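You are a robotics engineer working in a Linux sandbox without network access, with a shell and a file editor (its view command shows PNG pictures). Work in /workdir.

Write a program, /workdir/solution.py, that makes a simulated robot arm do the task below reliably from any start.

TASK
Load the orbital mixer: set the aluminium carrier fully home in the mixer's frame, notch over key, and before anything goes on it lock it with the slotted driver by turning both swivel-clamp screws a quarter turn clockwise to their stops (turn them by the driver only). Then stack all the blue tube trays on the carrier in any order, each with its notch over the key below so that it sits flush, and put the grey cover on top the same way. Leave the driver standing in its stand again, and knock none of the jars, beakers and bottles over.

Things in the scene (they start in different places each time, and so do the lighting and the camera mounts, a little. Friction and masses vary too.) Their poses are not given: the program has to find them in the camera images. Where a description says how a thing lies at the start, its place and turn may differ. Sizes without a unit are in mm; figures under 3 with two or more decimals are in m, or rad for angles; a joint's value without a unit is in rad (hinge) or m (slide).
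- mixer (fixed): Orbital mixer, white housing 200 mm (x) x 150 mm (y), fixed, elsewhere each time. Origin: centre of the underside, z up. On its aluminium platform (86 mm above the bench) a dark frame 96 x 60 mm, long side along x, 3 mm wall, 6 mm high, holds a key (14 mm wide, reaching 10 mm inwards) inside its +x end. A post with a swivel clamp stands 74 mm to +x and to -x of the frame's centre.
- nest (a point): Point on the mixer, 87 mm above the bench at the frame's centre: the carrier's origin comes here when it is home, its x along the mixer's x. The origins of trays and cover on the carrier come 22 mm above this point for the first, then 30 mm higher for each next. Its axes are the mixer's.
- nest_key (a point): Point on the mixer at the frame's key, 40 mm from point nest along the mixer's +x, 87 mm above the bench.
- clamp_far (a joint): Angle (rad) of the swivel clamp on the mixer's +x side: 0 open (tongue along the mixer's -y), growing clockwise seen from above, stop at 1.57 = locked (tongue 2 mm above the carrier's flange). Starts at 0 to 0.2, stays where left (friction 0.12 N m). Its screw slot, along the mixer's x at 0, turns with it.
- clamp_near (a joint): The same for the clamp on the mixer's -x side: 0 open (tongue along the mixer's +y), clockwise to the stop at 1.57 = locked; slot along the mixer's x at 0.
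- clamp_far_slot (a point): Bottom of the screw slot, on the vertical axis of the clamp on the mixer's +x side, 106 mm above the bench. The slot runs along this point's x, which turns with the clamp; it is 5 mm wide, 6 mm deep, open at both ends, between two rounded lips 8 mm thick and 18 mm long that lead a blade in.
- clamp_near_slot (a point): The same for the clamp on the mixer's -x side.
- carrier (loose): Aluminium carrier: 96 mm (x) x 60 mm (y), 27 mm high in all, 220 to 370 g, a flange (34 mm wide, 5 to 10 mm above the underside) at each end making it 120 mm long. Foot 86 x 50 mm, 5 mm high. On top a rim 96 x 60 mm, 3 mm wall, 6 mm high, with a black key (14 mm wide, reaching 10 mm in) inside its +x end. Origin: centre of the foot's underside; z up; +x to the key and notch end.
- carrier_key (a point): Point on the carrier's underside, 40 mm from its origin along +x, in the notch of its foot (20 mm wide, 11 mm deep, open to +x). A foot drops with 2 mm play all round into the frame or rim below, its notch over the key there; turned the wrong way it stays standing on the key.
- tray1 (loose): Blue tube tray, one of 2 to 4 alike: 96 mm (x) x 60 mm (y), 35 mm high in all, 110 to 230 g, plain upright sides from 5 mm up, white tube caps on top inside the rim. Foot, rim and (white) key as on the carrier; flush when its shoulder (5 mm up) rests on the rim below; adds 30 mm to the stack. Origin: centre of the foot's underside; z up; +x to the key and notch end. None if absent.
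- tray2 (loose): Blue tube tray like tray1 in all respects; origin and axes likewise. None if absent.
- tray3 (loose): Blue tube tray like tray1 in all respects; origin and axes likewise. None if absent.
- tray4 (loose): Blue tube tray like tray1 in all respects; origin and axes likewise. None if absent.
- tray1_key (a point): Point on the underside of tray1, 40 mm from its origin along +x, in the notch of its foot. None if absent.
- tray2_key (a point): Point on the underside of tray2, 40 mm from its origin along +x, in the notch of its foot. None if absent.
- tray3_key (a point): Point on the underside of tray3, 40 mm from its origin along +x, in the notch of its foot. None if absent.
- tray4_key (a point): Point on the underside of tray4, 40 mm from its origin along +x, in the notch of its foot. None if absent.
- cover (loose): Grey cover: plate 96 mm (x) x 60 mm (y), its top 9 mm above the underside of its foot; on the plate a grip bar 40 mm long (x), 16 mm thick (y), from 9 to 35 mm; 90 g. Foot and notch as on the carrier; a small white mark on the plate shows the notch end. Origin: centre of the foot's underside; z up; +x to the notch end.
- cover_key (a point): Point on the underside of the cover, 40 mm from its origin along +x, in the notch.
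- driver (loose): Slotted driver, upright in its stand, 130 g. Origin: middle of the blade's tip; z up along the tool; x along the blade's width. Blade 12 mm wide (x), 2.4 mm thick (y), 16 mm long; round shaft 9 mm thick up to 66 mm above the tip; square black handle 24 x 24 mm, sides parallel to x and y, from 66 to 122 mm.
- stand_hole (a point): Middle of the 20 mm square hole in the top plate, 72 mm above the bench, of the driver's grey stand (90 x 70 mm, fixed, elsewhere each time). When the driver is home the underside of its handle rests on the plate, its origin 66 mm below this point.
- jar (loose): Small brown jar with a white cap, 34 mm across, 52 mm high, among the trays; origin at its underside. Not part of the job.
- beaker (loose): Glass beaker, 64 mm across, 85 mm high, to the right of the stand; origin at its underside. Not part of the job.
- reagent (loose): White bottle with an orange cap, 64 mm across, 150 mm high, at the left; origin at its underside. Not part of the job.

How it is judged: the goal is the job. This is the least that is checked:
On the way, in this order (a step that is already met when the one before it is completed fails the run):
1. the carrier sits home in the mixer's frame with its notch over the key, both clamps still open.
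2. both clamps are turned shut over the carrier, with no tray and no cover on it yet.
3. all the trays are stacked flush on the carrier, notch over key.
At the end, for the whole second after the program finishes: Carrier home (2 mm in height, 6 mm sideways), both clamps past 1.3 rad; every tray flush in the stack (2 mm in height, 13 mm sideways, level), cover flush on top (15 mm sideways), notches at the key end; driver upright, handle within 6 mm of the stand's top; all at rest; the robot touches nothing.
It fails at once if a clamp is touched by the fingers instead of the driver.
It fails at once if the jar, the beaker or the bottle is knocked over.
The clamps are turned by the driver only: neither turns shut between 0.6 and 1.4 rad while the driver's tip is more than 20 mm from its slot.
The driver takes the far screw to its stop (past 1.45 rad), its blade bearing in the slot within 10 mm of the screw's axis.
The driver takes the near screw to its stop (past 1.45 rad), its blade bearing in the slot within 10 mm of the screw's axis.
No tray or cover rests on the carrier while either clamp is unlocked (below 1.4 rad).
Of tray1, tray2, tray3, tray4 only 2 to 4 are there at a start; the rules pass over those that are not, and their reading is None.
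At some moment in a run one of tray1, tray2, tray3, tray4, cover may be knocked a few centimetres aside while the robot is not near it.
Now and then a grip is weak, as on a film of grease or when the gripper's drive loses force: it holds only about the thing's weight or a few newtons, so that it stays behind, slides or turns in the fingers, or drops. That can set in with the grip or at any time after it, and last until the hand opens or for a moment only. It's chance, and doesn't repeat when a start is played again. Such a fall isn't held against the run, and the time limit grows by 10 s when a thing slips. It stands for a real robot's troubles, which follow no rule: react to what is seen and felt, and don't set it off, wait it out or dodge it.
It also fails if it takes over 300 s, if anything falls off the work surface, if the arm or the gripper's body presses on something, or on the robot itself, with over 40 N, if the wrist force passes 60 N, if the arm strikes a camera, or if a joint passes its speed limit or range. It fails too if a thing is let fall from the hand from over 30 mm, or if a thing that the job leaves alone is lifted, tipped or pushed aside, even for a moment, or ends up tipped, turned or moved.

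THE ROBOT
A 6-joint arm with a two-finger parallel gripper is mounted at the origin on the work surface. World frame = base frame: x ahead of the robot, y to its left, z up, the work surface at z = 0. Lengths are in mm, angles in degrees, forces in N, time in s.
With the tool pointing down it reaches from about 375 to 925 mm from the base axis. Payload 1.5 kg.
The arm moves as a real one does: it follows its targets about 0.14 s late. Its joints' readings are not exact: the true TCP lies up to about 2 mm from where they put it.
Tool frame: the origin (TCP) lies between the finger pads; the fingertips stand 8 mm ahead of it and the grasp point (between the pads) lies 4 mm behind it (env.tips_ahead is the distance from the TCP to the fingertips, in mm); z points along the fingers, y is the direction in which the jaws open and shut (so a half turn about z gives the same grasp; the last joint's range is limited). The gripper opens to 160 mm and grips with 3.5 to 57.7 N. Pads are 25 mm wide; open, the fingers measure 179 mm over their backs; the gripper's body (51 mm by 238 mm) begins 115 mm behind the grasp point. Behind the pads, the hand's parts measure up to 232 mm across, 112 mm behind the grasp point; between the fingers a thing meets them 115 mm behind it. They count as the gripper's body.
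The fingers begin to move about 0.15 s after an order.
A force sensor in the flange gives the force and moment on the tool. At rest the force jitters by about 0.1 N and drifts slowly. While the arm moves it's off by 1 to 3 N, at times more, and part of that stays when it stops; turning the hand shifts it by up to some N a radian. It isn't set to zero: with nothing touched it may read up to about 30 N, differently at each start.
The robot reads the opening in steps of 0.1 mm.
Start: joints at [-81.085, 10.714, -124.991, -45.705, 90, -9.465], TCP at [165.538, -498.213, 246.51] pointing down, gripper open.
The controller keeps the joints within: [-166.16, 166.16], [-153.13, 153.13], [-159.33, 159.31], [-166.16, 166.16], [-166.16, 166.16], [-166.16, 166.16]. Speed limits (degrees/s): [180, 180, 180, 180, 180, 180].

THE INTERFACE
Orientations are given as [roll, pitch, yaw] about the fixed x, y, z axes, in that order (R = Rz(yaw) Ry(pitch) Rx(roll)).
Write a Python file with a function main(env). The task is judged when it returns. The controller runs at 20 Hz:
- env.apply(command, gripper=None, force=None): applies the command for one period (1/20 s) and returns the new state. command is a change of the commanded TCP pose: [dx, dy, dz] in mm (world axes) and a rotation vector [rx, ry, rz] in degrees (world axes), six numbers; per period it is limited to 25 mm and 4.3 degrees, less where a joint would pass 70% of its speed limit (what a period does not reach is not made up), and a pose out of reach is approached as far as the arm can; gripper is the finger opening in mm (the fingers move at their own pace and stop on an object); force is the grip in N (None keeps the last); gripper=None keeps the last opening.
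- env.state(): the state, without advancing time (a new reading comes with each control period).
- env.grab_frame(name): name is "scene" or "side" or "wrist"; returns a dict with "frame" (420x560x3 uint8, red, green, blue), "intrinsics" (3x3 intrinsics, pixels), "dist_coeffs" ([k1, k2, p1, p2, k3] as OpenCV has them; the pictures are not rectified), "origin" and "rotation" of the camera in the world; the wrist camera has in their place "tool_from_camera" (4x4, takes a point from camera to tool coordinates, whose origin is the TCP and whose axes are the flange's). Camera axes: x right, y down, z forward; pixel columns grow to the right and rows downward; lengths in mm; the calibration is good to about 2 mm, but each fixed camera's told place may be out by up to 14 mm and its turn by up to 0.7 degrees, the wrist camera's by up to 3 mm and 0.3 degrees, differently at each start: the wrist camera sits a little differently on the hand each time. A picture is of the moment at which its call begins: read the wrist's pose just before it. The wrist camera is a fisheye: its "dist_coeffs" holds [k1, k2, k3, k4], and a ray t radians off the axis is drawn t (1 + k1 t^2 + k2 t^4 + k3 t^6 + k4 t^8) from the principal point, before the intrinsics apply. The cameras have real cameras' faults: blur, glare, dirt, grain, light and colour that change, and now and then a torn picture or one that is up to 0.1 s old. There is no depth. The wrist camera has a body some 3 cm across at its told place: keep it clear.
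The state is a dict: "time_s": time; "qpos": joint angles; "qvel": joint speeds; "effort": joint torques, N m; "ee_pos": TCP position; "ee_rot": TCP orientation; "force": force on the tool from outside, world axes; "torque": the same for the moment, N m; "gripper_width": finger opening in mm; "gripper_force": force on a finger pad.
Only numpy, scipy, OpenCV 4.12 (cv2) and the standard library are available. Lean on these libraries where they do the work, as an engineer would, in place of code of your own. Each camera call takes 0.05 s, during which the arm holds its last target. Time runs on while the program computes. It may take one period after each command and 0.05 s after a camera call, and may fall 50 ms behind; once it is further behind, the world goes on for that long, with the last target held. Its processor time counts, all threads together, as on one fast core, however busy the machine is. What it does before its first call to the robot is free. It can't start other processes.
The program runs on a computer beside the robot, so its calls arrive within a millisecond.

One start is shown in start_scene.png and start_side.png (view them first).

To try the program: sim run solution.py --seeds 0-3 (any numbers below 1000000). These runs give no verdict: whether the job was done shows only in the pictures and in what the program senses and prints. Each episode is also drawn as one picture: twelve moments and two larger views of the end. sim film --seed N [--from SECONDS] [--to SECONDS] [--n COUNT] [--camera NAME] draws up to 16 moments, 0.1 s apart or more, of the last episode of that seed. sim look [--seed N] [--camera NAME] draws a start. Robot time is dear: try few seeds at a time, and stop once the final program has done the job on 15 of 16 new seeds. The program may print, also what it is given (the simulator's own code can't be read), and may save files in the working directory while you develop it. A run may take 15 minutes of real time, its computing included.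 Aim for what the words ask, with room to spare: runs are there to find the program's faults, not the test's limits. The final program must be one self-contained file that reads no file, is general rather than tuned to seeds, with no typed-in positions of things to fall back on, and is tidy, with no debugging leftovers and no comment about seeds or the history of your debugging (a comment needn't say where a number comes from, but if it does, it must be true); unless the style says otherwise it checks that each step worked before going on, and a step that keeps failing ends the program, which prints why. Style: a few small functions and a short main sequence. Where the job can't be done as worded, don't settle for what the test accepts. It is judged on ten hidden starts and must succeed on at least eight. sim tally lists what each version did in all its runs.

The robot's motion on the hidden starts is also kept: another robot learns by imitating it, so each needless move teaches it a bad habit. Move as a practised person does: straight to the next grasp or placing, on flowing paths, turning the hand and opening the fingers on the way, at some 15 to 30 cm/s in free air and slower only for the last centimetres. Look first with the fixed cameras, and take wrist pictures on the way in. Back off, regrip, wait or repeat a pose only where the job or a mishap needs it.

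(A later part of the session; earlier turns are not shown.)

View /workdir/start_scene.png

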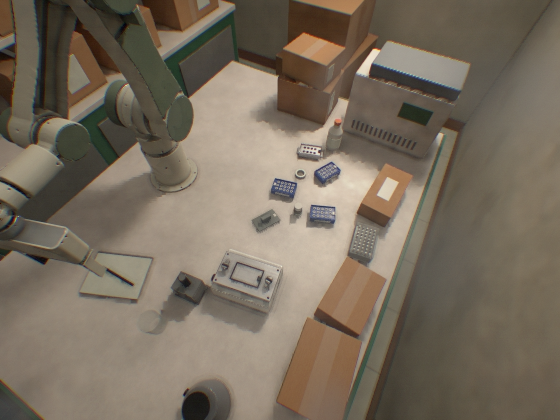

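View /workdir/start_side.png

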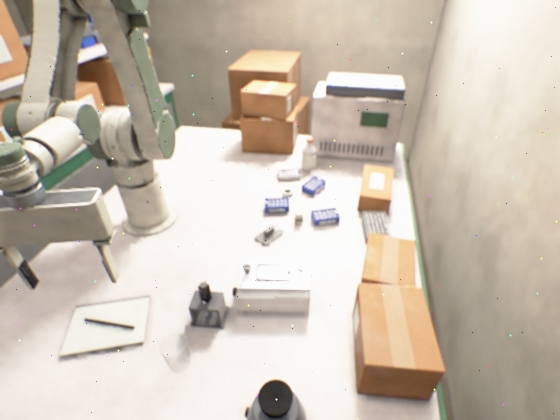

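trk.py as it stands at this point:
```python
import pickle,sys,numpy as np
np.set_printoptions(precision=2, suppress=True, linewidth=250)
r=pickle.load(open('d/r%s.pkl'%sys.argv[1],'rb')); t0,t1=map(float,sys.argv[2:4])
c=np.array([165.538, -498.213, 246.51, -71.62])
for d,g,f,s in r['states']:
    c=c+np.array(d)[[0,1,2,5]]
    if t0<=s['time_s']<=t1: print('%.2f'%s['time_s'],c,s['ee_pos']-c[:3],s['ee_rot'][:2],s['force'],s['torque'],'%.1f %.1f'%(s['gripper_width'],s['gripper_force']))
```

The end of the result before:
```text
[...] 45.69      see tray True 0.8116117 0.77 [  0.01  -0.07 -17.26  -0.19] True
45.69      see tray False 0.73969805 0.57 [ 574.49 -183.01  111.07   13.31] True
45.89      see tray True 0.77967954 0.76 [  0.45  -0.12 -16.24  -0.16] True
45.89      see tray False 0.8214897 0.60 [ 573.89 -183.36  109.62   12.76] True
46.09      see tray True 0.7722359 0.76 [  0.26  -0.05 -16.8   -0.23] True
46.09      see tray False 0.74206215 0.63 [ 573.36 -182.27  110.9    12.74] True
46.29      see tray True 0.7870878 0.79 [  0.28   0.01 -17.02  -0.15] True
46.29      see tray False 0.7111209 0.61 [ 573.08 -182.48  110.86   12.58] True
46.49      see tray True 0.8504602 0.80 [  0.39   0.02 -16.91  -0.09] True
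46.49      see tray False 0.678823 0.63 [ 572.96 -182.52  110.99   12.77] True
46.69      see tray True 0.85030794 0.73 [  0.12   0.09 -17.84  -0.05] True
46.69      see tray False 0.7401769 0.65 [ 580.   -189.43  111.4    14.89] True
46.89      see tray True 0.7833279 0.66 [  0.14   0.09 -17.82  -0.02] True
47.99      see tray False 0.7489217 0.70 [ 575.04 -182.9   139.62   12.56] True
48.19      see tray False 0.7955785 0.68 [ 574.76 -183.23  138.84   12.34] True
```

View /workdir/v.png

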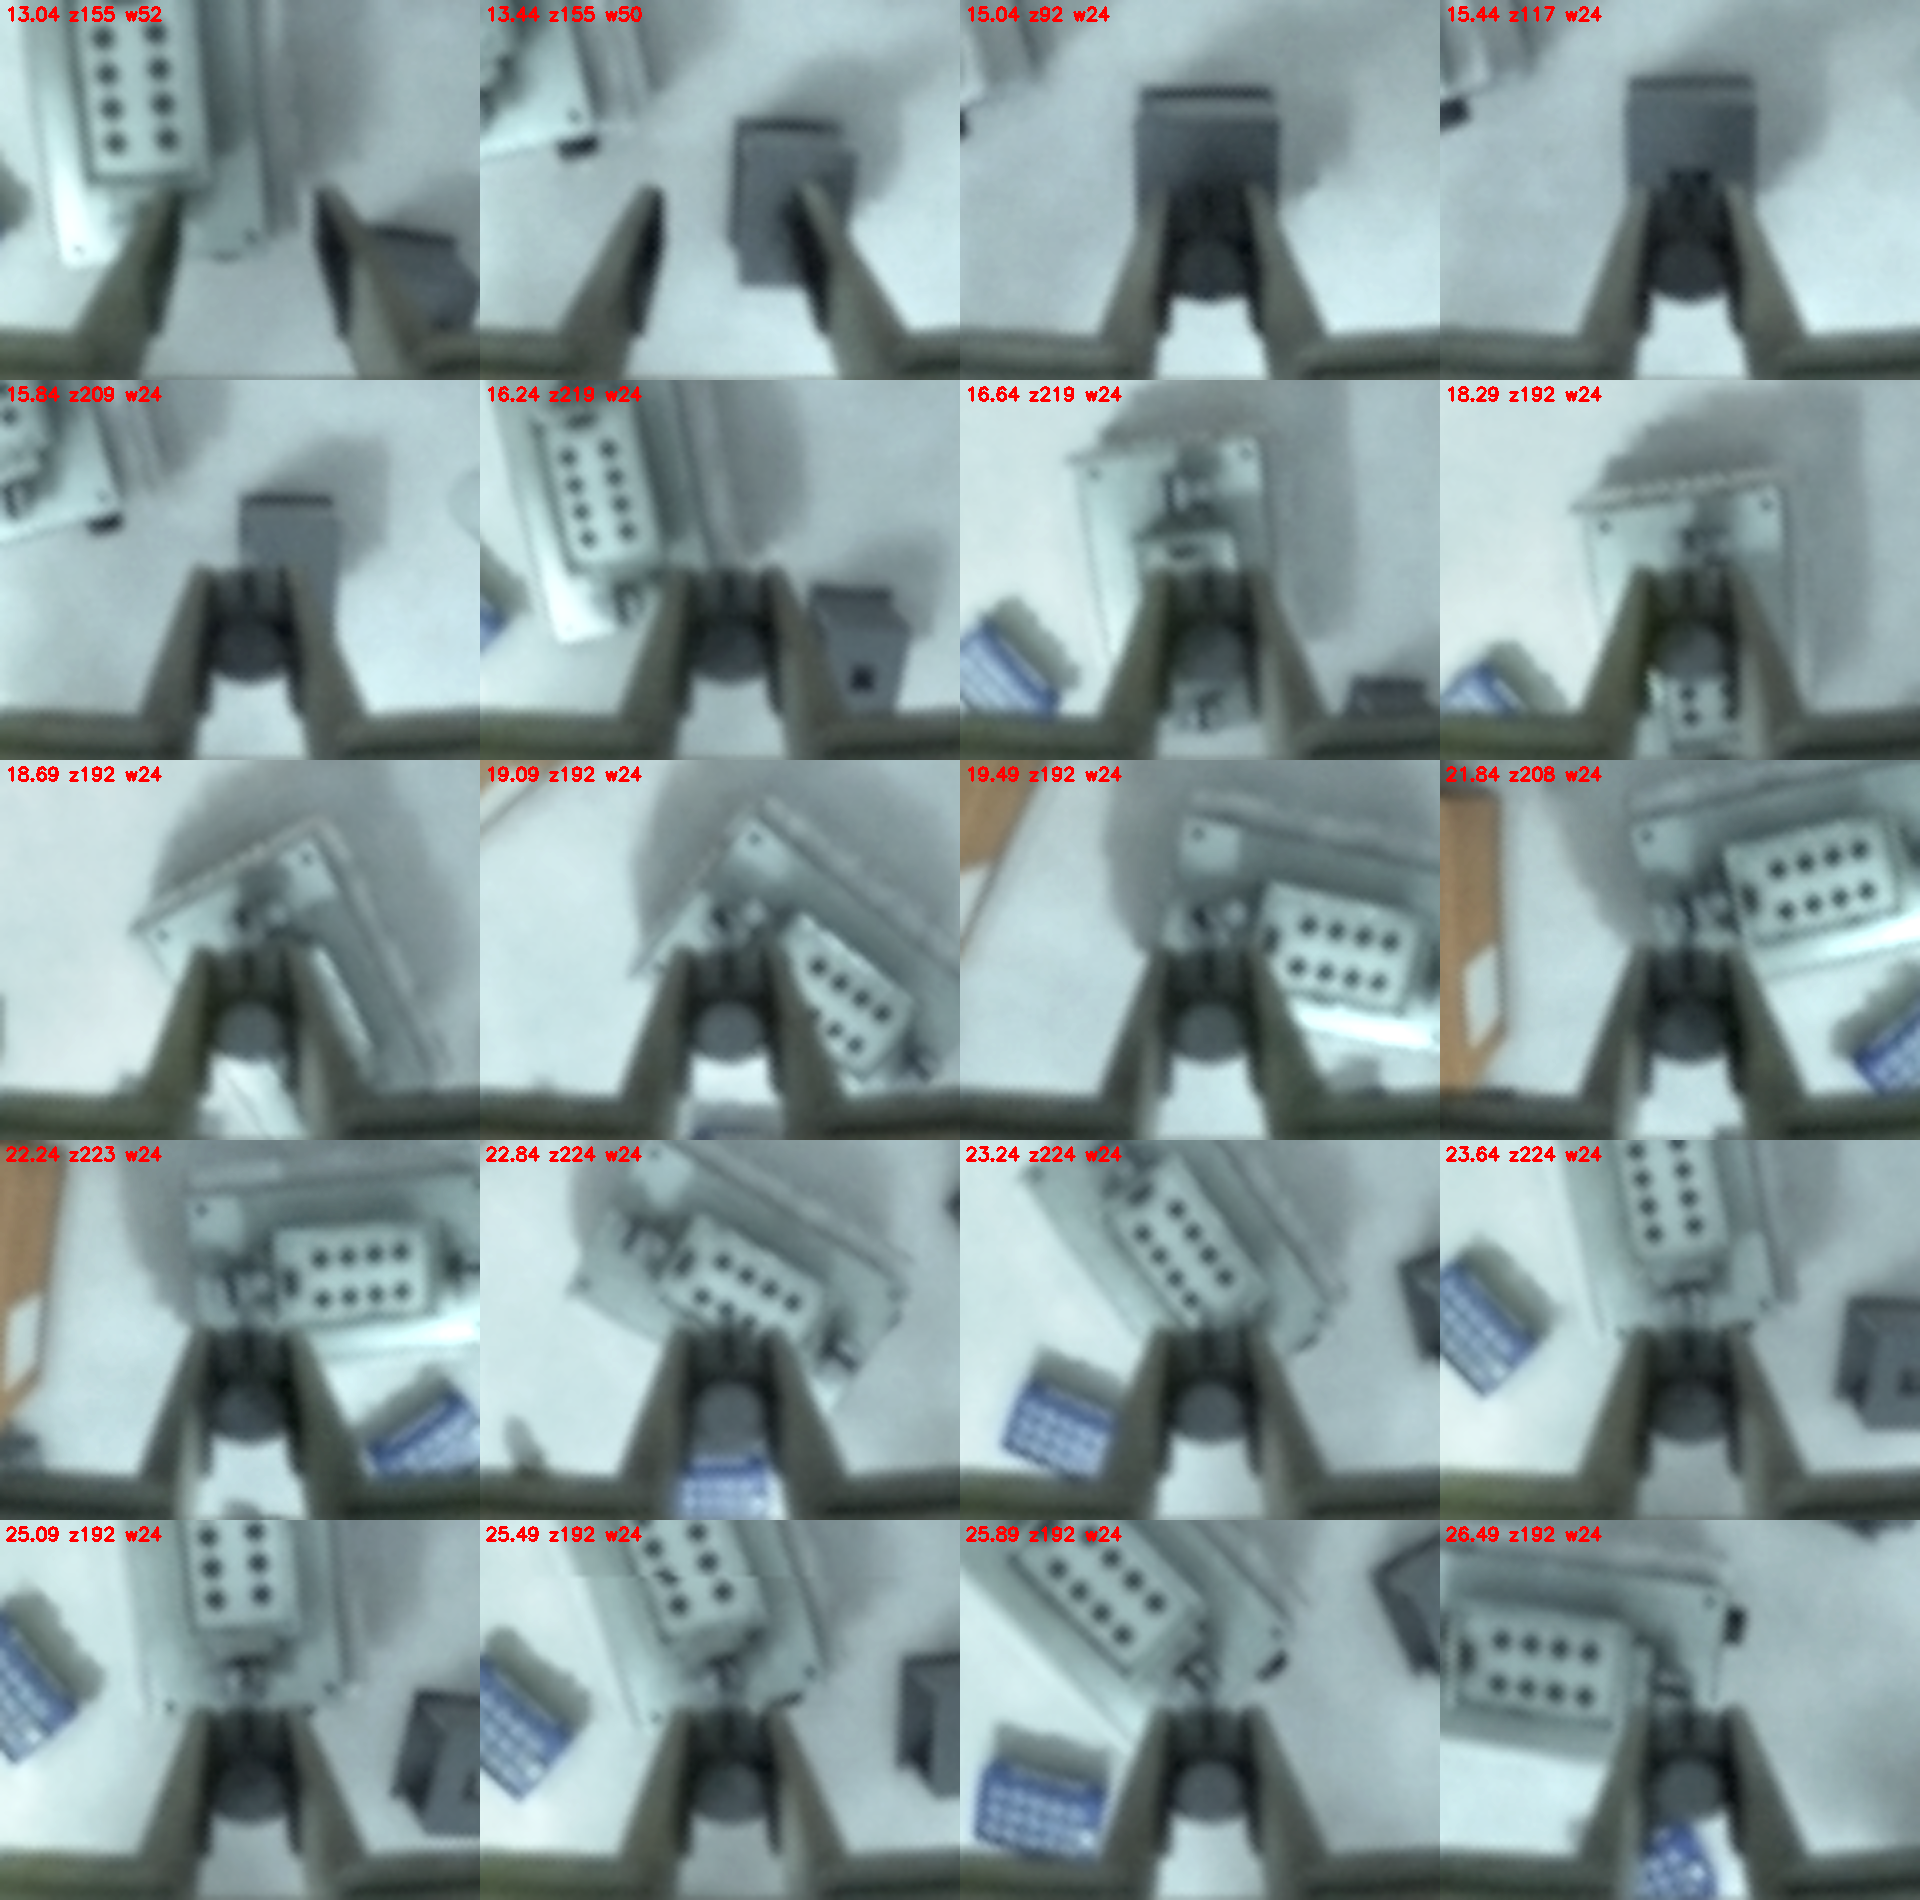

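```bash
cd /workdir; python3 trk.py 1 17.5 18.1; python3 trk.py 1 24.4 25.1; python3 trk.py 1 27.9 29.2;  python3 -c "
import numpy as np
a=np.radians(12.9);print(np.array([569.9,-180.7])+74*np.outer([1,-1],[np.cos(a),np.sin(a)]))"
```

```text
17.54 [ 644.76 -163.1   193.28    7.09] [-0.04 -0.21  2.07] [179.98   0.  ] [ 2.12  0.58 -3.15] [0.01 0.03 0.  ] 23.8 40.0
17.59 [ 644.76 -163.1   192.53    7.09] [-0.02 -0.14  2.05] [179.99   0.  ] [ 2.16  0.53 -3.28] [0.02 0.02 0.01] 23.8 40.0
17.64 [ 644.76 -163.1   191.78    7.09] [-0.01 -0.09  2.02] [179.99   0.  ] [ 1.86  0.36 -3.42] [0.01 0.03 0.01] 23.8 40.0
17.69 [ 644.76 -163.1   191.03    7.09] [-0.   -0.06  2.  ] [179.99   0.  ] [ 2.24  0.75 -3.42] [0.02 0.03 0.01] 23.8 40.0
17.74 [ 644.76 -163.1   190.42    7.09] [ 0.   -0.05  1.85] [179.99   0.  ] [ 2.03  1.01 -3.31] [0.02 0.02 0.02] 23.8 40.0
17.79 [ 644.76 -163.1   190.28    7.09] [ 0.55 -0.25  1.96] [179.94  -0.09] [ 2.33  0.39 -2.11] [0.01 0.03 0.02] 23.8 40.0
17.84 [ 644.76 -163.1   190.28    7.09] [ 0.97 -0.41  1.89] [179.9   -0.16] [1.46 1.05 1.47] [0.09 0.25 0.01] 23.8 40.0
17.89 [ 644.76 -163.1   190.28    7.09] [ 1.21 -0.49  1.86] [179.88  -0.2 ] [1.09 1.08 3.3 ] [0.15 0.37 0.02] 23.8 40.0
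17.94 [ 644.76 -163.1   193.14    7.09] [ 1.28 -0.52 -1.01] [179.88  -0.21] [1.08 0.97 3.74] [0.15 0.38 0.02] 23.8 40.0
17.99 [ 644.76 -163.1   193.14    7.09] [ 1.24 -0.51 -1.  ] [179.88  -0.21] [1.47 0.83 2.98] [0.09 0.25 0.01] 23.8 40.0
18.04 [ 644.76 -163.1   193.14    7.09] [ 0.86 -0.41 -0.95] [179.91  -0.15] [2.87 0.45 0.36] [-0.07 -0.18  0.02] 23.8 40.0
18.09 [ 644.76 -163.1   193.14    6.86] [ 0.2  -0.15 -0.94] [179.96  -0.05] [ 2.8  -0.18 -0.16] [-0.07 -0.09  0.01] 23.8 40.0
24.44 [ 497.09 -196.89  194.82    6.94] [ 0.17 -0.01  2.15] [179.99  -0.02] [ 2.19  0.28 -3.27] [0.02 0.02 0.  ] 23.8 40.0
24.49 [ 497.09 -196.89  194.07    6.94] [ 0.16 -0.02  2.11] [180.    -0.02] [ 2.61  0.52 -3.42] [0.01 0.03 0.01] 23.8 40.0
24.54 [ 497.09 -196.89  193.32    6.94] [ 0.13 -0.02  2.07] [180.    -0.01] [ 2.4   0.12 -3.54] [0.02 0.03 0.  ] 23.8 40.0
24.59 [ 497.09 -196.89  192.57    6.94] [ 0.11 -0.01  2.04] [-180.     -0.01] [ 2.03  0.14 -3.48] [0.02 0.03 0.01] 23.8 40.0
24.64 [ 497.09 -196.89  191.82    6.94] [ 0.09 -0.01  2.02] [-180.     -0.01] [ 2.33  0.33 -3.61] [0.02 0.03 0.02] 23.8 40.0
24.69 [ 497.09 -196.89  191.07    6.94] [ 0.08 -0.01  2.01] [-180.     -0.01] [ 2.26  0.54 -3.42] [0.01 0.02 0.02] 23.8 40.0
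24.74 [ 497.09 -196.89  190.46    6.94] [ 0.08 -0.01  1.86] [-180.     -0.01] [ 2.57  0.57 -3.35] [0.02 0.02 0.01] 23.8 40.0
24.79 [ 497.09 -196.89  190.32    6.94] [ 0.57 -0.31  1.87] [179.94  -0.09] [ 2.21  0.47 -1.18] [0.06 0.12 0.01] 23.8 40.0
24.84 [ 497.09 -196.89  190.32    6.94] [ 1.06 -0.61  1.78] [179.88  -0.16] [0.99 0.95 3.2 ] [0.2  0.34 0.01] 23.8 40.0
24.89 [ 497.09 -196.89  193.11    6.94] [ 1.33 -0.78 -1.02] [179.85  -0.2 ] [0.86 0.9  4.68] [0.26 0.43 0.  ] 23.8 40.0
24.94 [ 497.09 -196.89  193.11    6.94] [ 1.26 -0.75 -0.99] [179.85  -0.2 ] [1.84 0.58 2.97] [0.11 0.21 0.01] 23.8 40.0
24.99 [ 497.09 -196.89  193.11    6.94] [ 0.74 -0.51 -0.94] [179.9   -0.12] [ 3.23 -0.26 -0.62] [-0.08 -0.14  0.02] 23.8 40.0
25.04 [ 497.09 -196.89  193.11    6.87] [ 0.01 -0.02 -0.92] [179.98  -0.02] [ 2.32  0.06 -0.9 ] [-0.05 -0.03  0.01] 23.8 40.0
25.09 [ 497.09 -196.89  193.11    5.92] [-0.35  0.26 -0.92] [-179.97    0.03] [ 2.94  0.07 -1.42] [-0.01 -0.06  0.02] 23.8 40.0
27.94 [ 497.09 -196.89  193.11  -99.06] [-7.27 -6.15 -1.66] [178.93  -1.31] [-22.4   -6.23  17.02] [-0.21  7.23  0.14] 24.2 40.5
27.99 [ 497.09 -196.89  193.11  -99.  ] [-7.29 -6.17 -1.66] [178.94  -1.31] [-22.46  -6.14  17.1 ] [-0.2   7.27  0.13] 24.2 40.6
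28.04 [ 497.09 -196.89  193.11  -98.64] [-7.3  -6.18 -1.66] [178.94  -1.32] [-22.51  -6.23  17.1 ] [-0.19  7.28  0.13] 24.2 40.6
28.09 [ 497.09 -196.89  193.11  -97.77] [-7.3  -6.18 -1.66] [178.94  -1.32] [-22.54  -6.24  17.21] [-0.2   7.27  0.12] 24.2 40.6
28.14 [ 497.09 -196.89  193.11  -96.41] [-7.28 -6.18 -1.66] [178.93  -1.31] [-22.    -6.35  16.99] [-0.24  7.19  0.13] 24.2 40.5
28.19 [ 497.09 -196.89  193.11  -94.75] [-7.23 -6.17 -1.64] [178.92  -1.29] [-21.79  -6.48  16.03] [-0.31  7.01  0.12] 24.0 40.5
28.24 [ 497.09 -196.89  193.11  -93.11] [-7.15 -6.17 -1.62] [178.91  -1.27] [-20.51  -7.13  15.16] [-0.43  6.75  0.13] 24.0 40.5
28.29 [ 497.09 -196.89  193.11  -91.78] [-7.05 -6.16 -1.59] [178.9   -1.23] [-19.45  -7.99  13.97] [-0.56  6.41  0.11] 24.0 40.4
28.34 [ 497.09 -196.89  193.11  -90.96] [-6.91 -6.19 -1.52] [178.89  -1.2 ] [-17.87  -8.2   12.33] [-0.77  6.    0.11] 24.0 40.3
28.39 [ 497.09 -196.89  193.11  -90.63] [-6.8  -6.19 -1.48] [178.88  -1.17] [-17.19  -9.05  11.52] [-0.89  5.67  0.12] 24.0 40.3
28.44 [ 497.09 -196.89  193.11  -90.59] [-6.7  -6.2  -1.42] [178.88  -1.15] [-16.78  -8.97  10.67] [-0.96  5.47  0.11] 24.0 40.2
28.49 [ 497.09 -196.89  193.36  -90.59] [-6.64 -6.19 -1.65] [178.88  -1.14] [-15.95  -9.01  10.91] [-1.02  5.35  0.12] 24.0 40.2
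28.54 [ 497.09 -196.89  195.    -90.59] [-6.61 -6.19 -3.28] [178.88  -1.13] [-16.03  -9.47  10.51] [-1.04  5.25  0.11] 24.0 40.2
28.59 [ 497.09 -196.89  198.78  -90.59] [-6.68 -6.11 -7.01] [178.87  -1.11] [-14.96  -9.97   8.23] [-1.26  4.79  0.11] 23.9 40.2
28.64 [ 497.09 -196.89  204.48  -90.59] [ -6.99  -5.34 -12.46] [178.81  -0.94] [-11.05 -12.27   0.48] [-1.58  3.57  0.11] 23.9 40.0
28.69 [ 497.09 -196.89  211.    -90.59] [ -7.65  -2.44 -18.51] [178.69  -0.39] [-9.26 -8.67 -5.68] [-0.78  2.79  0.1 ] 23.9 40.0
28.74 [ 497.09 -196.89  216.86  -90.59] [ -7.58   0.85 -21.72] [178.71   0.19] [-7.74 -4.27 -6.21] [0.21 2.26 0.08] 23.9 39.9
28.79 [ 497.07 -196.95  220.89  -90.56] [ -5.08   1.83 -19.21] [179.2    0.44] [ 0.03 -3.21 -4.55] [ 0.29 -0.09  0.02] 23.8 39.8
28.84 [ 496.93 -197.34  222.76  -90.34] [ -1.34   0.52 -11.94] [179.79   0.12] [ 0.85 -5.74 -1.25] [-0.   -0.14  0.02] 23.8 39.8
28.89 [ 496.56 -198.38  223.11  -89.78] [ 0.53  0.3  -5.57] [-179.92   -0.09] [-0.03 -6.9  -0.98] [-0.11 -0.03  0.03] 23.8 39.8
28.94 [ 495.89 -200.28  223.11  -88.76] [ 1.48  2.21 -1.98] [-179.86   -0.11] [-0.48 -5.77 -1.74] [-0.01 -0.02  0.02] 23.8 39.8
28.99 [ 494.86 -203.16  223.11  -87.21] [ 2.07  5.15 -0.63] [-179.89   -0.05] [ 0.31 -4.73 -2.51] [ 0.11 -0.05  0.01] 23.8 39.8
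29.04 [ 493.49 -207.01  223.11  -85.13] [ 2.3   8.   -0.77] [179.98   0.02] [ 0.66 -4.83 -3.73] [ 0.08 -0.02  0.02] 23.8 39.8
29.09 [ 491.82 -211.73  223.11  -82.59] [ 2.57 10.88 -1.36] [179.87   0.1 ] [ 0.29 -5.18 -4.56] [ 0.09 -0.03  0.02] 23.8 39.8
29.14 [ 489.92 -217.09  223.11  -79.71] [ 3.06 13.26 -1.48] [179.83   0.13] [ 0.44 -4.69 -3.99] [ 0.09 -0.01  0.01] 23.8 39.8
29.19 [ 487.89 -222.78  223.11  -76.64] [ 3.8  14.83 -1.14] [179.86   0.11] [-0.62 -4.25 -3.5 ] [ 0.07 -0.02  0.02] 23.8 39.8
[[ 642.03232837 -164.17949142]
 [ 497.76767163 -197.22050858]]
```

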